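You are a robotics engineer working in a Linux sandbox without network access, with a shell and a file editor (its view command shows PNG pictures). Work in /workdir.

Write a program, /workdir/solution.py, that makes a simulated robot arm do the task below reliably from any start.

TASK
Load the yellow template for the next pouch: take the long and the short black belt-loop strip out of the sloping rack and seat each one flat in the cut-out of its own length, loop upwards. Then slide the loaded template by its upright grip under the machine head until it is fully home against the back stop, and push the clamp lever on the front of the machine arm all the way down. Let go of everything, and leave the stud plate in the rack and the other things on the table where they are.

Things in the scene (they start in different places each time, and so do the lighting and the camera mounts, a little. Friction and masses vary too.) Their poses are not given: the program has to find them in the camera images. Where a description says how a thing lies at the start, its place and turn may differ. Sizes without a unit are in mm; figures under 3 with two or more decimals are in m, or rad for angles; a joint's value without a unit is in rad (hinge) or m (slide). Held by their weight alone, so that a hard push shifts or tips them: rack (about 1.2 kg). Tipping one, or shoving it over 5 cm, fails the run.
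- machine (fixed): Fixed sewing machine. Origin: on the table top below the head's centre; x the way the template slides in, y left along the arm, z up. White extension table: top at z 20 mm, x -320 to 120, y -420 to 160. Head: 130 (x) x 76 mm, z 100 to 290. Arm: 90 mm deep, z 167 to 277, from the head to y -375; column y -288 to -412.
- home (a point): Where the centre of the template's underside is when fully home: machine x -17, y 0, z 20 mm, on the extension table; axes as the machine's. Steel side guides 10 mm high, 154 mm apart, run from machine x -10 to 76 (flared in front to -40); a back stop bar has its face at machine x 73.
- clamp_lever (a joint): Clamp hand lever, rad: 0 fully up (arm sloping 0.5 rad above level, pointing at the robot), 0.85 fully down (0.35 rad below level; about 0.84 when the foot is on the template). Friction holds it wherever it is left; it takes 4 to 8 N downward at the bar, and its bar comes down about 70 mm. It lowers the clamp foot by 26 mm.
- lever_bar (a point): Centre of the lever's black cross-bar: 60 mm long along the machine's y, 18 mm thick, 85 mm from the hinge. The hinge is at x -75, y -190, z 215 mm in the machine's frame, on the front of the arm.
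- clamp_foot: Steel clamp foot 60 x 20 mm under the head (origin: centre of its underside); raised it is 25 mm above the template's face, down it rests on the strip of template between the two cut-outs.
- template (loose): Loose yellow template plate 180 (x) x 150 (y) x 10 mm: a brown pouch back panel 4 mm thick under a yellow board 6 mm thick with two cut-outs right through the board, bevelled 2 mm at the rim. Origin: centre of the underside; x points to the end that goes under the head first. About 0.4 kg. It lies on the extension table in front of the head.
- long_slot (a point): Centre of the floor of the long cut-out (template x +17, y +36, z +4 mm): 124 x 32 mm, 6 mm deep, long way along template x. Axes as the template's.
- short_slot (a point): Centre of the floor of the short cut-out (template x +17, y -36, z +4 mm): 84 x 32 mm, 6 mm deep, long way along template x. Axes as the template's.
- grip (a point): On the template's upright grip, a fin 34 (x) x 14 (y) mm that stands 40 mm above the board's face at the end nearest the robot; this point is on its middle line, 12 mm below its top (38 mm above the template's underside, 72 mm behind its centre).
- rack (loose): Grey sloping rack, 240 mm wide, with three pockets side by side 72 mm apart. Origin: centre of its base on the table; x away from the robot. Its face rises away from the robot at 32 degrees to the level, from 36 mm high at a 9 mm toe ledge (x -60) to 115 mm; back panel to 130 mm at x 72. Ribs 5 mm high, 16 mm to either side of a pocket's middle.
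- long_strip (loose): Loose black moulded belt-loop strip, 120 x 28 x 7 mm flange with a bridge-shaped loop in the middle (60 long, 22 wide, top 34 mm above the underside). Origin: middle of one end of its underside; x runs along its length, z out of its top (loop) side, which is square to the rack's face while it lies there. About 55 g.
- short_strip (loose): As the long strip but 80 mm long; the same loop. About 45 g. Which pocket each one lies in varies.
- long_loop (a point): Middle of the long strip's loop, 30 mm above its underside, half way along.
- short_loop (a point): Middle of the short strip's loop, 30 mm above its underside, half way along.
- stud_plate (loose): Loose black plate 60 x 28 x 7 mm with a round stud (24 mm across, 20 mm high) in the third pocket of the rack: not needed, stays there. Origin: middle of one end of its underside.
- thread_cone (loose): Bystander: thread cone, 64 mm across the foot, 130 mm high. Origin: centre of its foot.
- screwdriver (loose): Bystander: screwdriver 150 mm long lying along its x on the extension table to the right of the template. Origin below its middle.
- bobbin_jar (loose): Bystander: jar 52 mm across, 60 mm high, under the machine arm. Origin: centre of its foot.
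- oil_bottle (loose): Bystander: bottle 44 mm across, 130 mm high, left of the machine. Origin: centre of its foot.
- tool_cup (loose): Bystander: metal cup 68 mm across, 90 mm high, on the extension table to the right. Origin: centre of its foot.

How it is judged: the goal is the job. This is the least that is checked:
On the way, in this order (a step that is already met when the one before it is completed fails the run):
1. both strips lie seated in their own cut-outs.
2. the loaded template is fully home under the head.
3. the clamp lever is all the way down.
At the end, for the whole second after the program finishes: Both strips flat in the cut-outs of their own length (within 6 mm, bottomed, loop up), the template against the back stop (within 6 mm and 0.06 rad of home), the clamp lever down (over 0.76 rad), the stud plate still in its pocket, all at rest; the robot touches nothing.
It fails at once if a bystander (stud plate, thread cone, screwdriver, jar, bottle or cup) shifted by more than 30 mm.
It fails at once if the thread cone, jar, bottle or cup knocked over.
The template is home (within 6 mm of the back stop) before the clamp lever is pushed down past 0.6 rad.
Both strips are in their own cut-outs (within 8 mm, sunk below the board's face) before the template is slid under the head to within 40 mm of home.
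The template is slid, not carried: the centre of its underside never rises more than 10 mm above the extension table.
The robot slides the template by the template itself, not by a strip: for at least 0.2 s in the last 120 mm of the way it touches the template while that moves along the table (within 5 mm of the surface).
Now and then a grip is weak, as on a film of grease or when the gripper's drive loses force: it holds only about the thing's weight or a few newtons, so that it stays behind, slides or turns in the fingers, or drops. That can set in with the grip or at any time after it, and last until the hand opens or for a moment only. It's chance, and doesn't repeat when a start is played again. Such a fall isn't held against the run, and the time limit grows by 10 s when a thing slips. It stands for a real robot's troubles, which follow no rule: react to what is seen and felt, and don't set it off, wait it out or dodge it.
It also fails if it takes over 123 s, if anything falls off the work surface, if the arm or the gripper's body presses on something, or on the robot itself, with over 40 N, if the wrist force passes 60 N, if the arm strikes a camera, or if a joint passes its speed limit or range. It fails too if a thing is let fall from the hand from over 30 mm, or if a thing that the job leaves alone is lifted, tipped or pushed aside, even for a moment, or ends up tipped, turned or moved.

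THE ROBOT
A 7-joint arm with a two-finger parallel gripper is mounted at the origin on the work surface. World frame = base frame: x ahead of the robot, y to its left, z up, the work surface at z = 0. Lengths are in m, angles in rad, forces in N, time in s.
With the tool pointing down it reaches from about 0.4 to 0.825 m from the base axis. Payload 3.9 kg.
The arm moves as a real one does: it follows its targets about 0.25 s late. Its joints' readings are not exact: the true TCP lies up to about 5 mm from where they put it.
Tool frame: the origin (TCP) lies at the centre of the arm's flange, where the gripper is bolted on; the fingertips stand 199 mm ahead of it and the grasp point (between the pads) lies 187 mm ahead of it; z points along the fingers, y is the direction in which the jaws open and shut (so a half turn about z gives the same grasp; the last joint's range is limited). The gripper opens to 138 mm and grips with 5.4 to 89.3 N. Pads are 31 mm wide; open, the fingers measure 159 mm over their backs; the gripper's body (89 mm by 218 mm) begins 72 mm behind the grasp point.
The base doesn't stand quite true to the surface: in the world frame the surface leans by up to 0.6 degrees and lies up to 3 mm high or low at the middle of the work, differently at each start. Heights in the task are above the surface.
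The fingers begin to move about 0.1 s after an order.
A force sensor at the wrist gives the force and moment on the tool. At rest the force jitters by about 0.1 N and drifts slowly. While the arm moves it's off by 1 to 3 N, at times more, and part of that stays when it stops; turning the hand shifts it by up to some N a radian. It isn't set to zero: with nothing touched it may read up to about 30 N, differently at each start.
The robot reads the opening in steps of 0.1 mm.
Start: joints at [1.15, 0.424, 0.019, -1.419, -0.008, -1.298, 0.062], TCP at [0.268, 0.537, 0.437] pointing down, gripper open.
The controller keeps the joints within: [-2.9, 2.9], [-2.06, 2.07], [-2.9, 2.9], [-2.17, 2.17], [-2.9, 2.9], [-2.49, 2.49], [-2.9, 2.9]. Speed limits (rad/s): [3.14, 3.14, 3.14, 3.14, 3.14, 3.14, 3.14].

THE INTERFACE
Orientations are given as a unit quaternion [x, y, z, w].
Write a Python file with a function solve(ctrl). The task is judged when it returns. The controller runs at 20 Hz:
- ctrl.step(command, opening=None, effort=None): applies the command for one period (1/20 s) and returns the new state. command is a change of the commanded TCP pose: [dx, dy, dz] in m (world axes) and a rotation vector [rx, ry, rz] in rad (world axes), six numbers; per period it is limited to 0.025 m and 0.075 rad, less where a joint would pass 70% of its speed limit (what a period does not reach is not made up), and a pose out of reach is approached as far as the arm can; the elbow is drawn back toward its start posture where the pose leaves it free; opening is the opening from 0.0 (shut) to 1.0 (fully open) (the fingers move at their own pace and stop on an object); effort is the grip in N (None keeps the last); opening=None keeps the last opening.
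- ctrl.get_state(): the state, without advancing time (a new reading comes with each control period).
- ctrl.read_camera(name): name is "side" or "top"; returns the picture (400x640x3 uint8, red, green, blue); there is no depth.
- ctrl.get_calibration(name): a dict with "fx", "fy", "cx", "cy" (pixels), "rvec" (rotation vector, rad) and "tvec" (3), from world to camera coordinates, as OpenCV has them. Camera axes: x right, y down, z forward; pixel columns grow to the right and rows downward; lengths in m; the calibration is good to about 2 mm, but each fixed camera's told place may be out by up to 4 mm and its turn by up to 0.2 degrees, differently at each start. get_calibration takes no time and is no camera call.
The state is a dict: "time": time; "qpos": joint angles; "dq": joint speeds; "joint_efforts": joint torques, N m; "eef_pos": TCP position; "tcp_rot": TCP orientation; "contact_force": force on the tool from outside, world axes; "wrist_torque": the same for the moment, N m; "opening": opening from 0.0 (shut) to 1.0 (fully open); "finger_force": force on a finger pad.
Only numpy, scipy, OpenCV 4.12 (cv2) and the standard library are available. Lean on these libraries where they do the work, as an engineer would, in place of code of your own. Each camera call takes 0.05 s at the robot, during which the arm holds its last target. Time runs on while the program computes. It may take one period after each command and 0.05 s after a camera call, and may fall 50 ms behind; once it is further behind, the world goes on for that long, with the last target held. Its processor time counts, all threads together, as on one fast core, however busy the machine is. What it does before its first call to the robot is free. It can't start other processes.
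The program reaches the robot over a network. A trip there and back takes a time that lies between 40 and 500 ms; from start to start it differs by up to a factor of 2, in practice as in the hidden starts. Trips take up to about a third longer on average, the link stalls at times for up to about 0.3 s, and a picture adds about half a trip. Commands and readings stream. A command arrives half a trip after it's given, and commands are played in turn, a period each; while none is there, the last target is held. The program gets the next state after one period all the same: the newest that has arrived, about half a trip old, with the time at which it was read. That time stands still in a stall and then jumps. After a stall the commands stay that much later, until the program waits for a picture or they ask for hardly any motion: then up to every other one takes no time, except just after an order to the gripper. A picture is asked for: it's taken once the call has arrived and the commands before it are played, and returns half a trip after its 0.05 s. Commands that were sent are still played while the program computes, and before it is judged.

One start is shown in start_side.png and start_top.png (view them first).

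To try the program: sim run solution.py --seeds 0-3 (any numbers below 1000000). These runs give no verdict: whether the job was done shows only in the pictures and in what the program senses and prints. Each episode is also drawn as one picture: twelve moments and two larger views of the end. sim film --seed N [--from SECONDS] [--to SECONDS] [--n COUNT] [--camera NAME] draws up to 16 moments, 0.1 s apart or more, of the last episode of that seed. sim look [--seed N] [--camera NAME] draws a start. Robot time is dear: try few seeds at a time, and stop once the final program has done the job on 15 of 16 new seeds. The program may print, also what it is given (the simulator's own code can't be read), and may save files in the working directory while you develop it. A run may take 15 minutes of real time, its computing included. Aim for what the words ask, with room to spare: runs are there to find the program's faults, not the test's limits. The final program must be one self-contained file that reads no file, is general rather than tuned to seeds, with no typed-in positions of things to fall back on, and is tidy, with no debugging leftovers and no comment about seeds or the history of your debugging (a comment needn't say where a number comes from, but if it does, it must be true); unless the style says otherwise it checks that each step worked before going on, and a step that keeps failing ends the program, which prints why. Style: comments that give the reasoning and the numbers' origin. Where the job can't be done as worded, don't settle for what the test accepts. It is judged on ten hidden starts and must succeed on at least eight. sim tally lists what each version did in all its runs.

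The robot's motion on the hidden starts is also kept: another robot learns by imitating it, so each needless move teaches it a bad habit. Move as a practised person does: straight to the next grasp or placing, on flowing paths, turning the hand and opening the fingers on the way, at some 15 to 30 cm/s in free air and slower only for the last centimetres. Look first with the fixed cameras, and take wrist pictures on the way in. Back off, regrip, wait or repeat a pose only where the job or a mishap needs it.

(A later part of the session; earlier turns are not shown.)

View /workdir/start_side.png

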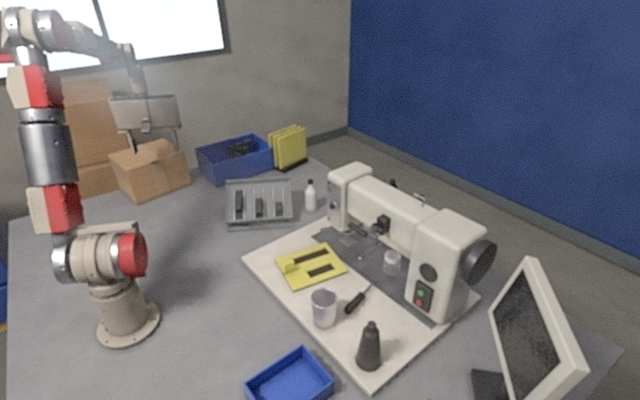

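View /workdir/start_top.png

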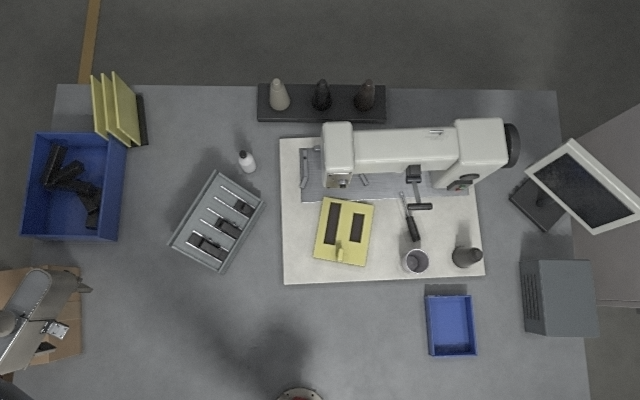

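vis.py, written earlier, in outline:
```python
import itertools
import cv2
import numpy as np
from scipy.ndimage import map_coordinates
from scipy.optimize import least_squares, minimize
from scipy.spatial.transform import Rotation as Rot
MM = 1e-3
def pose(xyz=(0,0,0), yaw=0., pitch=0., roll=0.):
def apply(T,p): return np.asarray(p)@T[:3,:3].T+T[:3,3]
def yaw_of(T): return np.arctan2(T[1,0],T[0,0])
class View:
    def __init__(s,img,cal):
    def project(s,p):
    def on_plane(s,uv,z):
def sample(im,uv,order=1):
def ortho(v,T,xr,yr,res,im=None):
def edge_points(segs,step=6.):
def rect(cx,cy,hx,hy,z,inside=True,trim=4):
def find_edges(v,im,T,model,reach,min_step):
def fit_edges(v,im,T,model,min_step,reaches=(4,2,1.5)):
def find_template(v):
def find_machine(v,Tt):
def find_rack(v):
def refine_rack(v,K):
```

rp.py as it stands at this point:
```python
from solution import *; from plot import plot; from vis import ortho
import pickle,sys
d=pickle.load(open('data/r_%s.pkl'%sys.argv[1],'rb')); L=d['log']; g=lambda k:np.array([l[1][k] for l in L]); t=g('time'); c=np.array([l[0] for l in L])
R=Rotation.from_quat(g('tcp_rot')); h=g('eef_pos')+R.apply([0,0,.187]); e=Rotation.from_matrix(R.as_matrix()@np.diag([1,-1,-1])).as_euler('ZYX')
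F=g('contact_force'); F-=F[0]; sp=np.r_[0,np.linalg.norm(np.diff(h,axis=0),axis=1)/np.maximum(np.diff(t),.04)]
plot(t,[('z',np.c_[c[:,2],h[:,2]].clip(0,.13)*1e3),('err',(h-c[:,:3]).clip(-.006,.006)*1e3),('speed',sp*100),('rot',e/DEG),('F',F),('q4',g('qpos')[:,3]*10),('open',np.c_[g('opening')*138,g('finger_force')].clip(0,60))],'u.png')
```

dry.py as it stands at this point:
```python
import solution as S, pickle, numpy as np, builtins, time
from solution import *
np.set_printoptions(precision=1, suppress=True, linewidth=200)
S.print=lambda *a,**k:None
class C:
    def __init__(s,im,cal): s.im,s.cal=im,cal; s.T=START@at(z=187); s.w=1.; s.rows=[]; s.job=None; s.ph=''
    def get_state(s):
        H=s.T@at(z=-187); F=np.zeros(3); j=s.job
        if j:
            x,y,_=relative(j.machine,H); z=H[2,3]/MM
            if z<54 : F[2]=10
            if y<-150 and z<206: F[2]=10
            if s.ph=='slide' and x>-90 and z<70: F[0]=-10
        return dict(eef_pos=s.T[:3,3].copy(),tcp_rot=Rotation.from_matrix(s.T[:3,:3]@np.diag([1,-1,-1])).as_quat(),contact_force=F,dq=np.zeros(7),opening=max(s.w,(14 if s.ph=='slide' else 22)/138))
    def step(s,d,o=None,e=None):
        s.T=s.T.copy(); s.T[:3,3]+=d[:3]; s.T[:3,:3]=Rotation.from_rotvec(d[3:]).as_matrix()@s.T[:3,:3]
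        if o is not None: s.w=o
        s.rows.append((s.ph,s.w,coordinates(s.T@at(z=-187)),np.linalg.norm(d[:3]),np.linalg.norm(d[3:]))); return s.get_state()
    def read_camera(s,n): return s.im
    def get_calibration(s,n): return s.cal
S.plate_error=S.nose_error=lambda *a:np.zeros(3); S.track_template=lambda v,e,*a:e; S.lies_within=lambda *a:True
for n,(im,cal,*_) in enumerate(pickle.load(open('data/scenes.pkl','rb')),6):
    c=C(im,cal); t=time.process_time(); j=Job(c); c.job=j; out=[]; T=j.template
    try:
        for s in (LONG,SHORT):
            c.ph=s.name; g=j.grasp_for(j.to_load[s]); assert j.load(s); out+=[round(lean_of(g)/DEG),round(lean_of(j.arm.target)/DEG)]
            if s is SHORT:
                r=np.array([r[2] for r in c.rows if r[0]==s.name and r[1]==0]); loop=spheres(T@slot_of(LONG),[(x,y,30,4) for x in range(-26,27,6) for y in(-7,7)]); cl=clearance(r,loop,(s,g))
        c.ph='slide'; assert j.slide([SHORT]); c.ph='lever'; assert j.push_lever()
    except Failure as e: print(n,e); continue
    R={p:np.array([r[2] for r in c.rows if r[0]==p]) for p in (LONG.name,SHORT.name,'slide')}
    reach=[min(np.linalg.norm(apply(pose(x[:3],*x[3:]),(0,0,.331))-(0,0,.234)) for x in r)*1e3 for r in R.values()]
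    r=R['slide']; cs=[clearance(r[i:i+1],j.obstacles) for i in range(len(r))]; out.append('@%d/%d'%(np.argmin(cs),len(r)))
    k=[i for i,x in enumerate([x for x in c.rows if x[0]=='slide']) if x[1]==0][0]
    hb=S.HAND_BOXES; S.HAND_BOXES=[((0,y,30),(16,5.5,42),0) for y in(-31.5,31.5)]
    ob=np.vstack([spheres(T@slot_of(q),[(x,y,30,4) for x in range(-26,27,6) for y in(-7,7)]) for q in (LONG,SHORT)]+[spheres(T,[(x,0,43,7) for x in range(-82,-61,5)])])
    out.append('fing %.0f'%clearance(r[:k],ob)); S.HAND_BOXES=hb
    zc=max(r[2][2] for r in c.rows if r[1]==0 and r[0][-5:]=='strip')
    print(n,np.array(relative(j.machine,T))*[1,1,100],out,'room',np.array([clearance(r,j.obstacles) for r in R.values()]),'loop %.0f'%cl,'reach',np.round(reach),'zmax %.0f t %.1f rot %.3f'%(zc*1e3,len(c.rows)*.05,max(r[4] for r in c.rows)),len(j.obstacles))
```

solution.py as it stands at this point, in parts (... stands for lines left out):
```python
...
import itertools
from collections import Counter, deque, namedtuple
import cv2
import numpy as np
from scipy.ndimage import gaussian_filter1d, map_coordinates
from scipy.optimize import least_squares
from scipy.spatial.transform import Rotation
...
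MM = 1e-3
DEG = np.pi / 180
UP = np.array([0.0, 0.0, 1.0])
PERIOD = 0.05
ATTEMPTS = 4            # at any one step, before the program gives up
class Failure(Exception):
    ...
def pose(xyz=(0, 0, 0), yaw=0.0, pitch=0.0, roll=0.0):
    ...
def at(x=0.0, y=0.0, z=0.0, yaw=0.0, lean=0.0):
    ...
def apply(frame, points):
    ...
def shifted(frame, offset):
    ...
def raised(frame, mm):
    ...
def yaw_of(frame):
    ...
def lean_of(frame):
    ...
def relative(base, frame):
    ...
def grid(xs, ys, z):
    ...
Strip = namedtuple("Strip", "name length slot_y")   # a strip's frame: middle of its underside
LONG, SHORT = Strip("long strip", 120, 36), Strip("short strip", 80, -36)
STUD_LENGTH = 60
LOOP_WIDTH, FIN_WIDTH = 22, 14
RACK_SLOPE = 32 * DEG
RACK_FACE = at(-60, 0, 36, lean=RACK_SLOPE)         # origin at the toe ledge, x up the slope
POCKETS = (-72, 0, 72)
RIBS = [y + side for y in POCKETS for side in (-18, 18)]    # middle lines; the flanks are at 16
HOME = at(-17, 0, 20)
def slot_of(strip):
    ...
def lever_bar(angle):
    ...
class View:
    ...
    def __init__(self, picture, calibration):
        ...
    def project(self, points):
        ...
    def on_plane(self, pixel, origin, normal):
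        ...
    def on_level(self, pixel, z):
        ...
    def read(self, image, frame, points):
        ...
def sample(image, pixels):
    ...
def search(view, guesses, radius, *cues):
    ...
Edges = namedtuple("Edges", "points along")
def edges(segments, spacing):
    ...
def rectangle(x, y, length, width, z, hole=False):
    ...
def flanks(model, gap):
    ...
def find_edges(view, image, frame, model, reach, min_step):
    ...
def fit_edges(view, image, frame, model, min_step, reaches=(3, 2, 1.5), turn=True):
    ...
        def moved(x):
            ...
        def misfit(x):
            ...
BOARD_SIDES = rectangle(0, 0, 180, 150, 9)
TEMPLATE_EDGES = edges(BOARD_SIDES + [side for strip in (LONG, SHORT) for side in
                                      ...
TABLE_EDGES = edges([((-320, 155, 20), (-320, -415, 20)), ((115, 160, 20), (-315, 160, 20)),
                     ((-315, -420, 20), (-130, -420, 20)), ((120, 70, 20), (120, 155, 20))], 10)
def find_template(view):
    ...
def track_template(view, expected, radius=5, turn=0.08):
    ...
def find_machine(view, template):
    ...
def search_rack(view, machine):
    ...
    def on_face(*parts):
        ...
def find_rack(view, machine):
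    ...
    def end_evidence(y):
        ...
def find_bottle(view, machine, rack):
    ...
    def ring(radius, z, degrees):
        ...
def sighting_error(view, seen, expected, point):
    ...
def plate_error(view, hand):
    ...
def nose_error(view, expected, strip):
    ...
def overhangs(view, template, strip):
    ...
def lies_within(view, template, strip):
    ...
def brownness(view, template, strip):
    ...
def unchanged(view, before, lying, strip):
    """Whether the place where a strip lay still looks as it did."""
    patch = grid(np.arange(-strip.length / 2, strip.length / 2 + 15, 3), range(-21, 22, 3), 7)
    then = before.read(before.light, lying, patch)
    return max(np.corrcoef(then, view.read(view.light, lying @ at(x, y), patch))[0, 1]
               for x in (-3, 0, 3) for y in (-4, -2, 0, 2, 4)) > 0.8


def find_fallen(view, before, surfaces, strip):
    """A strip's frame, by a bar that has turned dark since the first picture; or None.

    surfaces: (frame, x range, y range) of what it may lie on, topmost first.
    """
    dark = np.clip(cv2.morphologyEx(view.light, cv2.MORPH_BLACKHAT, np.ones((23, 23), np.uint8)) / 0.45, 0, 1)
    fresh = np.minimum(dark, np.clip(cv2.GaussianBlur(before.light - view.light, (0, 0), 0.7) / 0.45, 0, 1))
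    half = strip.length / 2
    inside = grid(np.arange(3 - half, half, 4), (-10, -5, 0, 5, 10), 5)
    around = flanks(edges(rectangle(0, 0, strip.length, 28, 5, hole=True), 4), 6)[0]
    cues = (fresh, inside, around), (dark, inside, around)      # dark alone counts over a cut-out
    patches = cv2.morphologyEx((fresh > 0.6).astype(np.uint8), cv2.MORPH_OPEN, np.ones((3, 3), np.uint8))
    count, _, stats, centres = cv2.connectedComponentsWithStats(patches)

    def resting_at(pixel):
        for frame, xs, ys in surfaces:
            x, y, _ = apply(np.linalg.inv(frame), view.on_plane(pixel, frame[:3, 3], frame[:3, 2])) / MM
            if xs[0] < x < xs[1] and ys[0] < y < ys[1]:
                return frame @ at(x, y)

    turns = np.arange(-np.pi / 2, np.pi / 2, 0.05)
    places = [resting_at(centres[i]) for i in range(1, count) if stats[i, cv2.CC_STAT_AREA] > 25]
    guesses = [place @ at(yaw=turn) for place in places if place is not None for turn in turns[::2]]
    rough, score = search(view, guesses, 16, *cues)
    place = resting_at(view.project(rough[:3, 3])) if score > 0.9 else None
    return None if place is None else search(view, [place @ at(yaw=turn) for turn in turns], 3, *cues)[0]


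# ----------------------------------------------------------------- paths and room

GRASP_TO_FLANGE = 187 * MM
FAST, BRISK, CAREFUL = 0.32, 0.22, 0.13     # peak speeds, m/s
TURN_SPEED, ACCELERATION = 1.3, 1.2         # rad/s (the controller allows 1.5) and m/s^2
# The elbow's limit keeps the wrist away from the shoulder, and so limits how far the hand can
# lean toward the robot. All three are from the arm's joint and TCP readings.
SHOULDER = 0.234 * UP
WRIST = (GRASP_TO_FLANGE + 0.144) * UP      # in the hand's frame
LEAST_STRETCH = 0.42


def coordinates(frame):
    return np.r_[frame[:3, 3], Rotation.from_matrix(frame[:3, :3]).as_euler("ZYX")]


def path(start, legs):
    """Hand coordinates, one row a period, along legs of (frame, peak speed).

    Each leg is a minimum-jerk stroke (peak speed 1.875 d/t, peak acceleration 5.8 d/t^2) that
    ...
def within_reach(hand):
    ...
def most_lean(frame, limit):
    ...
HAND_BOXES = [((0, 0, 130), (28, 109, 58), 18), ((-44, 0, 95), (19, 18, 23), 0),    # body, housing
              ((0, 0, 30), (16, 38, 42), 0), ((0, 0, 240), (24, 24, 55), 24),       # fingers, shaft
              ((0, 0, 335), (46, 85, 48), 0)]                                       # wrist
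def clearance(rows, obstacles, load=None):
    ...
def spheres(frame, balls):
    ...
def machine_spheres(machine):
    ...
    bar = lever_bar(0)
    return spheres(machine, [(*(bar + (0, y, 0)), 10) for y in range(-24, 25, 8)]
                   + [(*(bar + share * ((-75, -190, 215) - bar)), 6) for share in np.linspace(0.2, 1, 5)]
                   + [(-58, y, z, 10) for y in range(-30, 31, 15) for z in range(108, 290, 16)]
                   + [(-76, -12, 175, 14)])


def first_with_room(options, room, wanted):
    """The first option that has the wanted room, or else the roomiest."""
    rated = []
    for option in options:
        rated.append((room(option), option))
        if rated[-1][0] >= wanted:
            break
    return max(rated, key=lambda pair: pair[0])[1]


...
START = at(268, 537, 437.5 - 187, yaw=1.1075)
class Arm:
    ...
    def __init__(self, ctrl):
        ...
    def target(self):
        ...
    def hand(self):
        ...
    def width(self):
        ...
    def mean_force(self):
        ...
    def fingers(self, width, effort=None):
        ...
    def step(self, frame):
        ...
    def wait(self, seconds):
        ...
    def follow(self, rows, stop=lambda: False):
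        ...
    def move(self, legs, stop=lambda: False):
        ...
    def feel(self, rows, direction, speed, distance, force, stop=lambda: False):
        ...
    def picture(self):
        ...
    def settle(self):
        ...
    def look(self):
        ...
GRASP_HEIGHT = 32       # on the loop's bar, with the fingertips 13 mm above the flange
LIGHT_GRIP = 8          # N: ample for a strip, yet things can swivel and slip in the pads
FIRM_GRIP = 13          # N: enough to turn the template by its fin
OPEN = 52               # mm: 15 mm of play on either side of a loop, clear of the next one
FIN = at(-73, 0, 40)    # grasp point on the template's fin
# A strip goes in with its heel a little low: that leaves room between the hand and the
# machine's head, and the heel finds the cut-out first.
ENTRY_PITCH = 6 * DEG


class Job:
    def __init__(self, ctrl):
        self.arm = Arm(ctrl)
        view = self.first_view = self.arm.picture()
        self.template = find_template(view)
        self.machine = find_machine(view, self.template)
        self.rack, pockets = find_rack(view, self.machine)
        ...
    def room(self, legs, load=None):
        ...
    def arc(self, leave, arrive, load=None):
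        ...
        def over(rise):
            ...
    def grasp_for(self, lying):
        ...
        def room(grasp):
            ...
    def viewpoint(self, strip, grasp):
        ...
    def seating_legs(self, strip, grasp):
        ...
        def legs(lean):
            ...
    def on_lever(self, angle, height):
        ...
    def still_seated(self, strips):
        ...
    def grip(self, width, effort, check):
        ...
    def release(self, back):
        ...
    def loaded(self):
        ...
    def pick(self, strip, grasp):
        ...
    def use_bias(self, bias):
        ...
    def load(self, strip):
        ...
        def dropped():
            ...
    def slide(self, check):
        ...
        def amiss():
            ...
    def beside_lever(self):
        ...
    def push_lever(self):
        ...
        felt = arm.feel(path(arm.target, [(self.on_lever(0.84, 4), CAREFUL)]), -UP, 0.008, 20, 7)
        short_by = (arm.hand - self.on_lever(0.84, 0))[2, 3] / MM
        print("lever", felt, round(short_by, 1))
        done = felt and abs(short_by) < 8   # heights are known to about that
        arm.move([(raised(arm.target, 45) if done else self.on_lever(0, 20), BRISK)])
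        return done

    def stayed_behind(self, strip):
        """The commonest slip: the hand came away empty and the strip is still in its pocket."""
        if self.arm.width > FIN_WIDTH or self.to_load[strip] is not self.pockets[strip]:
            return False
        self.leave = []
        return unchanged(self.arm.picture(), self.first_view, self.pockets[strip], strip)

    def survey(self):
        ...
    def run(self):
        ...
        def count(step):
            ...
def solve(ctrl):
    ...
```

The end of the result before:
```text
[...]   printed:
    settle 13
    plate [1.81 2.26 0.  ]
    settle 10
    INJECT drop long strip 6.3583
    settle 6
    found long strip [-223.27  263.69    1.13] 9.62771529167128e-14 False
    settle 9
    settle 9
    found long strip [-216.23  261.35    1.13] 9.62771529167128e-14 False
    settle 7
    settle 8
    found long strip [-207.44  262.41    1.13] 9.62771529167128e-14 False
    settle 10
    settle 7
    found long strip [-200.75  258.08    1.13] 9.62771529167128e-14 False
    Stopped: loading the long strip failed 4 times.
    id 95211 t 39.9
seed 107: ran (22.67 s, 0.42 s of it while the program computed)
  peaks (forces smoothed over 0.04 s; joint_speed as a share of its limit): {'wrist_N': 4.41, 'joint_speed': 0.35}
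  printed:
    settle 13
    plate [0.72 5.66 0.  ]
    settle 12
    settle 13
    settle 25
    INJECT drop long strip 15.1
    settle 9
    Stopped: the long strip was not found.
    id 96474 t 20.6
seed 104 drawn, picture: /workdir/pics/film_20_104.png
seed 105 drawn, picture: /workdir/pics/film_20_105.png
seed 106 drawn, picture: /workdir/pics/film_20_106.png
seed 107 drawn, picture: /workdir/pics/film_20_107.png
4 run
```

```bash
cd /workdir; cat > fin.py <<'E'
from solution import *; from vis import ortho
import pickle,sys
r=[]
for k in sys.argv[1:]:
    k,*i=k.split(':'); d=pickle.load(open('data/r_%s.pkl'%k,'rb')); im,c,st,T=d['pics'][int(i[0]) if i else -1]; v=View(im,c); v.rgb=im.astype(np.float32)
    o=ortho(v,d['M']@at(z=10),(-.38,.04),(-.1,.55),.0007)[:600,:928]*1.3; cv2.putText(o,k,(0,15),0,.6,(255,0,0)); r.append(o)
r+=[r[0]*0]*(len(r)%2)
cv2.imwrite('t.png',np.vstack([np.hstack(r[i:i+2]) for i in range(0,len(r),2)])[...,::-1])
E
python3 fin.py 96059 97326 95211:3 96474 2>&1 | grep -v WARN; python3 rp.py 96474
```

View /workdir/t.png

View /workdir/u.png

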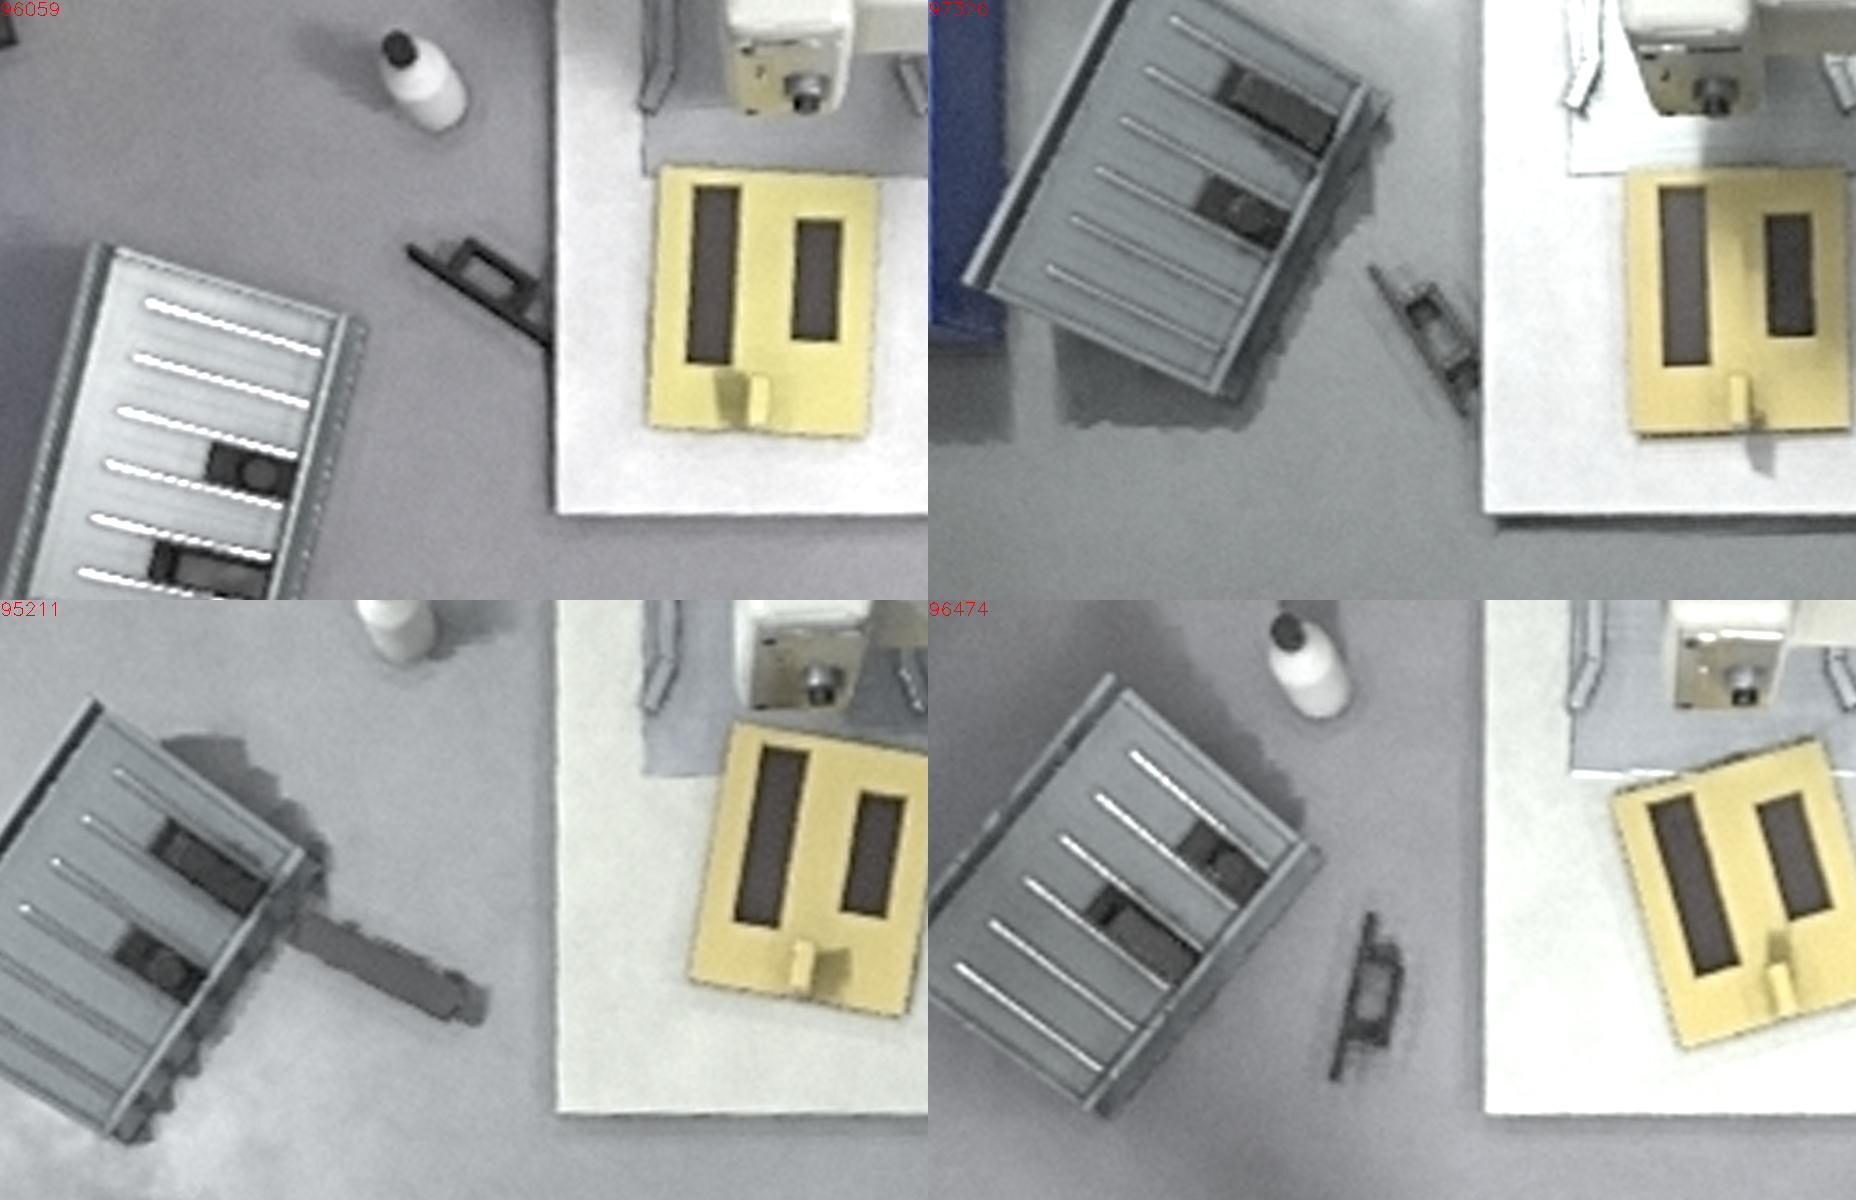

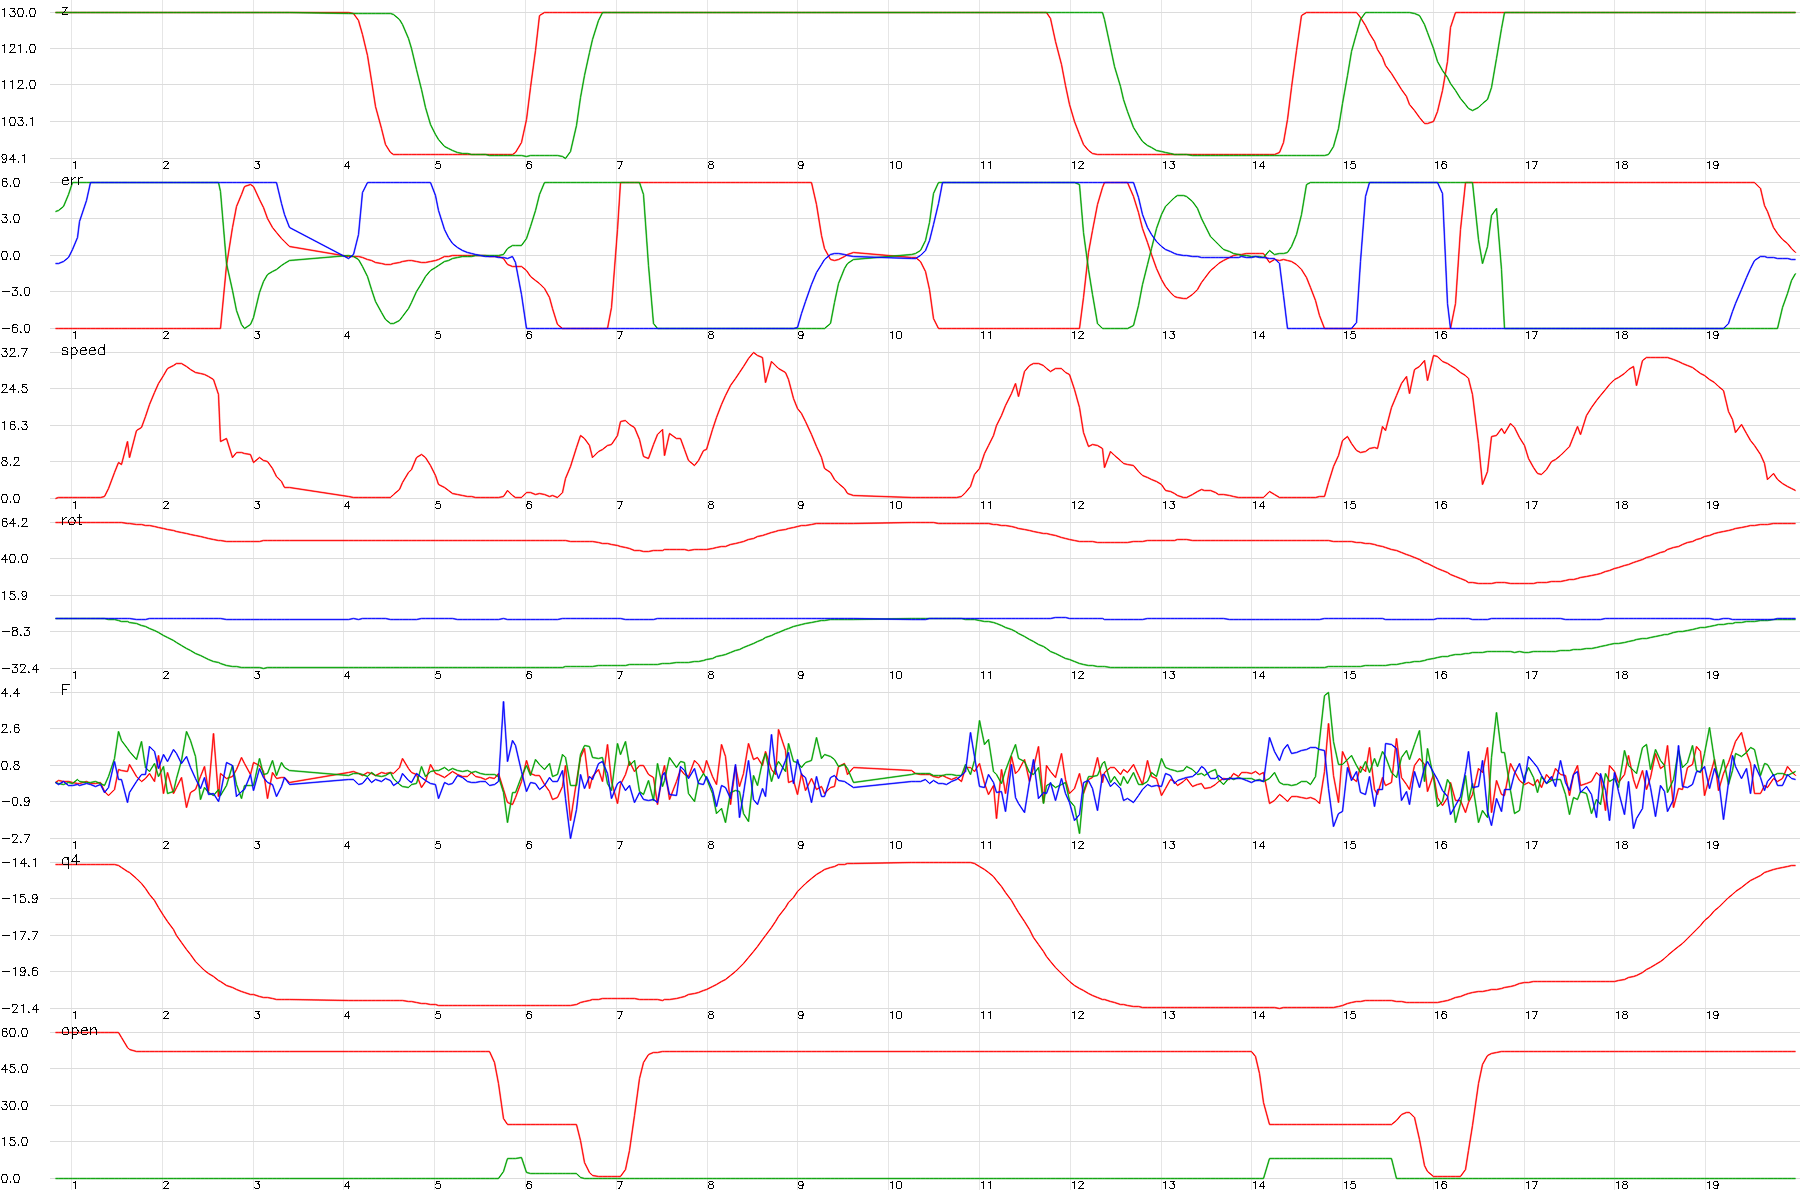

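```bash
cd /workdir; mkdir -p drops; cp data/r_* drops/; python3 - <<'E'
s=open('solution.py').read()
def rep(a,b):
    global s
    assert s.count(a)==1,(s.count(a),a); s=s.replace(a,b)
a=s.index("def find_fallen"); b=s.index("# ----------------------------------------------------------------- paths")
s=s[:a]+'''def find_fallen(view, before, surfaces, strip):
    """Look for a strip in what has turned dark since the first picture: (frame, on its side) or None.

    surfaces: (frame, x range, y range) of what it may lie on, topmost first. For a strip
    on its side, the frame's z is still up and its y points from the flange to the loop.
    """
    dark = np.clip(cv2.morphologyEx(view.light, cv2.MORPH_BLACKHAT, np.ones((23, 23), np.uint8)) / 0.45, 0, 1)
    fresh = np.minimum(dark, np.clip(cv2.GaussianBlur(before.light - view.light, (0, 0), 0.7) / 0.45, 0, 1))
    half = strip.length / 2
    along, loop = np.arange(3 - half, half, 4), range(-26, 27, 4)
    shapes = {      # on its side -> points on the strip, points around it
        False: (grid(along, (-10, -5, 0, 5, 10), 10),
                flanks(edges(rectangle(0, 0, strip.length, 28, 10, hole=True), 4), 7)[0]),
        True: (np.vstack([grid(along, (3,), 18), grid(loop, (30,), 16), grid((-26, 26), range(9, 27, 4), 16)]),
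               np.vstack([grid(along, (-8,), 14), grid(loop, (42,), 12), grid(range(-14, 15, 3), (17,), 12),
                          grid((-42, 42), range(17, 36, 4), 12), grid((-half - 7, half + 7), (0, 3, 6), 14)]))}

    def resting_at(pixel):
        for frame, xs, ys in surfaces:
            x, y, _ = apply(np.linalg.inv(frame), view.on_plane(pixel, frame[:3, 3], frame[:3, 2])) / MM
            if xs[0] < x < xs[1] and ys[0] < y < ys[1]:
                return frame @ at(x, y)
        return None

    count, _, stats, centres = cv2.connectedComponentsWithStats((fresh > 0.45).astype(np.uint8))
    largest = [i for i in np.argsort(-stats[:, cv2.CC_STAT_AREA]) if i > 0 and stats[i, cv2.CC_STAT_AREA] > 25]
    places = [place for place in map(resting_at, centres[largest]) if place is not None][:4]
    found, best = None, 0.3
    for on_side, shape in shapes.items():
        # Over a cut-out the strip darkens nothing, so plain darkness counts a little as well.
        cues = (fresh, *shape), (0.2 * dark, *shape)
        turns = np.arange(-np.pi, np.pi, 0.04) if on_side else np.arange(-1.2, np.pi - 1.2, 0.04)
        rough, _ = search(view, [place @ at(yaw=turn) for place in places for turn in turns[::3]], 16, *cues)
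        place = None if rough is None else resting_at(view.project(rough[:3, 3]))
        if place is not None:
            frame, score = search(view, [place @ at(yaw=turn) for turn in turns], 3, *cues)
            print("fallen", on_side, score)
            if score > best:
                found, best = (frame, on_side), score
    return found


'''+s[b:]
rep('''def first_with_room''','''def clutter_spheres(machine, rack, template):
    """What a hand low over the table may meet: rack and parts, white table, fin and loops."""
    across = range(-108, 109, 27)
    return np.vstack([spheres(rack @ RACK_FACE, [(x, y, 12, 15) for x in range(15, 150, 26) for y in across]),
                      spheres(rack, [(-55, y, z, 14) for y in across for z in (12, 32)]),
                      spheres(machine, [(x, y, 5, 15) for x in range(-305, 0, 28) for y in range(145, -60, -28)]),
                      spheres(template, [(-72, 0, 33, 18)] + [(x, y, 24, 14) for x in (0, 34) for y in (-36, 36)])])


def first_with_room''')
rep('''    def stayed_behind(self, strip):''','''    def turning_spot(self, strip):
        """Hand pose for setting down a strip that has been turned; the roomiest one near the robot."""
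        fingers = (strip._replace(length=165), at(yaw=np.pi / 2))   # the open hand is that wide
        spots = []
        for x, y, heading in itertools.product(range(-300, -139, 32), (95, 125, 205, 235, 265), (-1.7, -1.2, -0.7, 0.7, 1.2, 1.7)):
            ground = self.machine @ at(x, y, 20 if y < 160 else 0)
            bearing = np.arctan2(ground[1, 3], ground[0, 3])
            hand = pose(ground[:3, 3], bearing + heading) @ at(z=28, lean=-TURN_OVER)
            on_template = np.all(np.abs(relative(self.template, ground)[:2]) < (130, 115))
            if within_reach(hand) and within_reach(raised(ground, GRASP_HEIGHT)) and not on_template:
                spots.append(hand)
        spot = first_with_room(spots, lambda hand: clearance(coordinates(hand)[None], self.obstacles, fingers), np.inf)
        print("spot", np.array(relative(self.machine, spot)), clearance(coordinates(spot)[None], self.obstacles, fingers))
        if clearance(coordinates(spot)[None], self.obstacles, fingers) < 2:
            raise Failure(f"there is no room to stand the {strip.name} up")
        return spot

    def turn_over(self, strip, lowest):
        """Pinch a toppled strip by its ends and tip it toward the hand's +x; the hand goes down to lowest at most."""
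        arm, spot = self.arm, self.turning_spot(strip)
        arm.fingers(138)
        # By touch: one finger may come down on the white table's edge, and the pinch still holds there.
        legs = self.arc(self.leave, [(raised(lowest, 110), FAST), (raised(lowest, 38), CAREFUL)])
        if arm.feel(path(arm.target, legs), -UP, 0.012, 38, 4):
            arm.move([(raised(arm.hand, 2), CAREFUL)])
        if self.grip(strip.length, FIRM_GRIP, []):
            high = raised(pose(spot[:3, 3], yaw_of(spot)), 130)
            legs = [(raised(arm.target, 140), FAST), (high, BRISK), (raised(spot, 110), BRISK), (raised(spot, 4), CAREFUL)]
            arm.feel(path(arm.target, legs), -UP, 0.012, 25, 4)
        arm.fingers(138)
        arm.wait(0.5)
        self.leave = [(raised(arm.target, 140), BRISK)]

    def stayed_behind(self, strip):''')
rep("ENTRY_PITCH = 6 * DEG\n","""ENTRY_PITCH = 6 * DEG
# On its side a strip lies 96 degrees from upright; let go at less than about 45 it falls on its flange.
TURN_OVER = 70 * DEG
""")
open('solution.py','w').write(s)
E
cat > fo.py <<'E'
import solution as S
from solution import *; from vis import ortho
import pickle,glob,time
np.set_printoptions(precision=1, suppress=True, linewidth=200)
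r=[]
for f in sorted(glob.glob('drops/r_*')):
    d=pickle.load(open(f,'rb')); b=View(*d['pics'][0][:2]); im,c,st,T=d['pics'][-1]; v=View(im,c); v.rgb=im.astype(np.float32); M,K=d['M'],d['K']
    surfaces = [(K @ RACK_FACE @ at(z=3), (0, 150), (-120, 120)),(T @ at(z=8), (-90, 90), (-75, 75)),(M @ at(z=20), (-320, 0), (-150, 160)),(M, (-400, 100), (160, 600))]
    t=time.time(); F,side=find_fallen(v,b,surfaces,LONG); print(f,side,np.array(relative(M,F)),time.time()-t)
    o=ortho(v,F@at(z=16),(-.08,.08),(-.06,.06),.0004)[:400,:300].copy()*1.3
    for x in(-60,-30,30,60):
        for y in ((0,7,34) if side else (-14,14)): cv2.circle(o,(int((60-y)*2.5),int((80-x)*2.5)),2,(255,0,0),-1)
    r.append(o)
cv2.imwrite('t.png',np.hstack(r)[...,::-1])
for n,(im,c,T,M,K,p) in enumerate(pickle.load(open('data/scenes.pkl','rb'))[::2]):
    j=Job.__new__(Job); j.machine,j.template=M,T; j.obstacles=np.vstack([machine_spheres(M),clutter_spheres(M,K,T)])
    try: j.turning_spot(LONG)
    except Failure as e: print(e)
E
python3 fo.py 2>&1 | grep -v WARN
```

View /workdir/t.png

```text
fallen False 0.8420619964599609
fallen True 0.6709572672843933
drops/r_95211.pkl False [-201.6  255.5    1.1] 0.1765446662902832
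fallen False 0.5426310896873474
fallen True 0.8993949890136719
drops/r_96059.pkl True [-169.8  218.5   -2.1] 0.17734575271606445
fallen False 0.621573805809021
fallen True 0.9319252371788025
drops/r_96474.pkl True [-234.7  255.5    2.9] 0.22363877296447754
fallen False 0.5982685685157776
fallen True 0.8917120695114136
drops/r_97326.pkl True [-203.6  207.3   -2.6] 0.23287653923034668
spot [-268.   235.    -1.4] 6.882638623586033
spot [-300.   205.     2.1] 15.43473474061971
spot [-172.   265.    -0.3] 11.04015038309587
spot [-300.   265.    -1.3] 15.387030773397704
spot [-140.  265.    1.] 17.03736988944049
spot [-300.   235.     2.4] 33.84221139360991
spot [-172.   265.    -0.2] 10.558121885245555
spot [-300.   265.     2.2] 42.64551048245821
spot [-300.  205.    2.] 26.719308067908038
spot [-300.   235.    -1.3] 7.945881750746679
spot [-268.   235.     2.1] 50.64916272142695
spot [-300.   125.    -1.2] 3.3098573534047944
spot [-300.   265.     2.2] 62.16608027376461
spot [-300.   95.    2.] 8.98936631176051
spot [-268.  235.    2.] 23.559168885798805
spot [-300.   235.    -1.3] 8.154023709916899
spot [-300.   265.    -1.3] 13.157724428432125
spot [-300.    95.     1.9] 8.951158356595343
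spot [-140.   265.     0.9] 19.214595713627006
spot [-236.   235.     1.9] 39.02990528764216
spot [-300.   265.    -1.4] 18.336461514471438
spot [-300.   235.    -1.3] 7.315314542402792
spot [-300.   265.    -1.3] 17.170082321607396
spot [-140.   265.    -0.3] 10.068800488234455
spot [-300.   235.    -1.4] 8.58985717835327
spot [-236.   265.    -1.4] 15.444376897914161
spot [-236.   125.    -0.3] 1.3868330205046746
there is no room to stand the long strip up
spot [-236.   265.    -1.4] 12.659787794377188
spot [-300.   205.     2.1] 9.778348943598012
spot [-140.   265.    -0.3] 10.483520493942173
spot [-140.   265.     1.1] 13.44488885790452
spot [-236.   265.     2.2] 60.99966899314825
spot [-300.   235.    -1.3] 8.19407731710023
spot [-300.   205.     2.1] 26.292765812618427
spot [-300.   265.    -1.2] 12.200319157861887
spot [-300.   205.     2.1] 19.415684339044276
spot [-300.   265.    -1.3] 17.458572653530695
```

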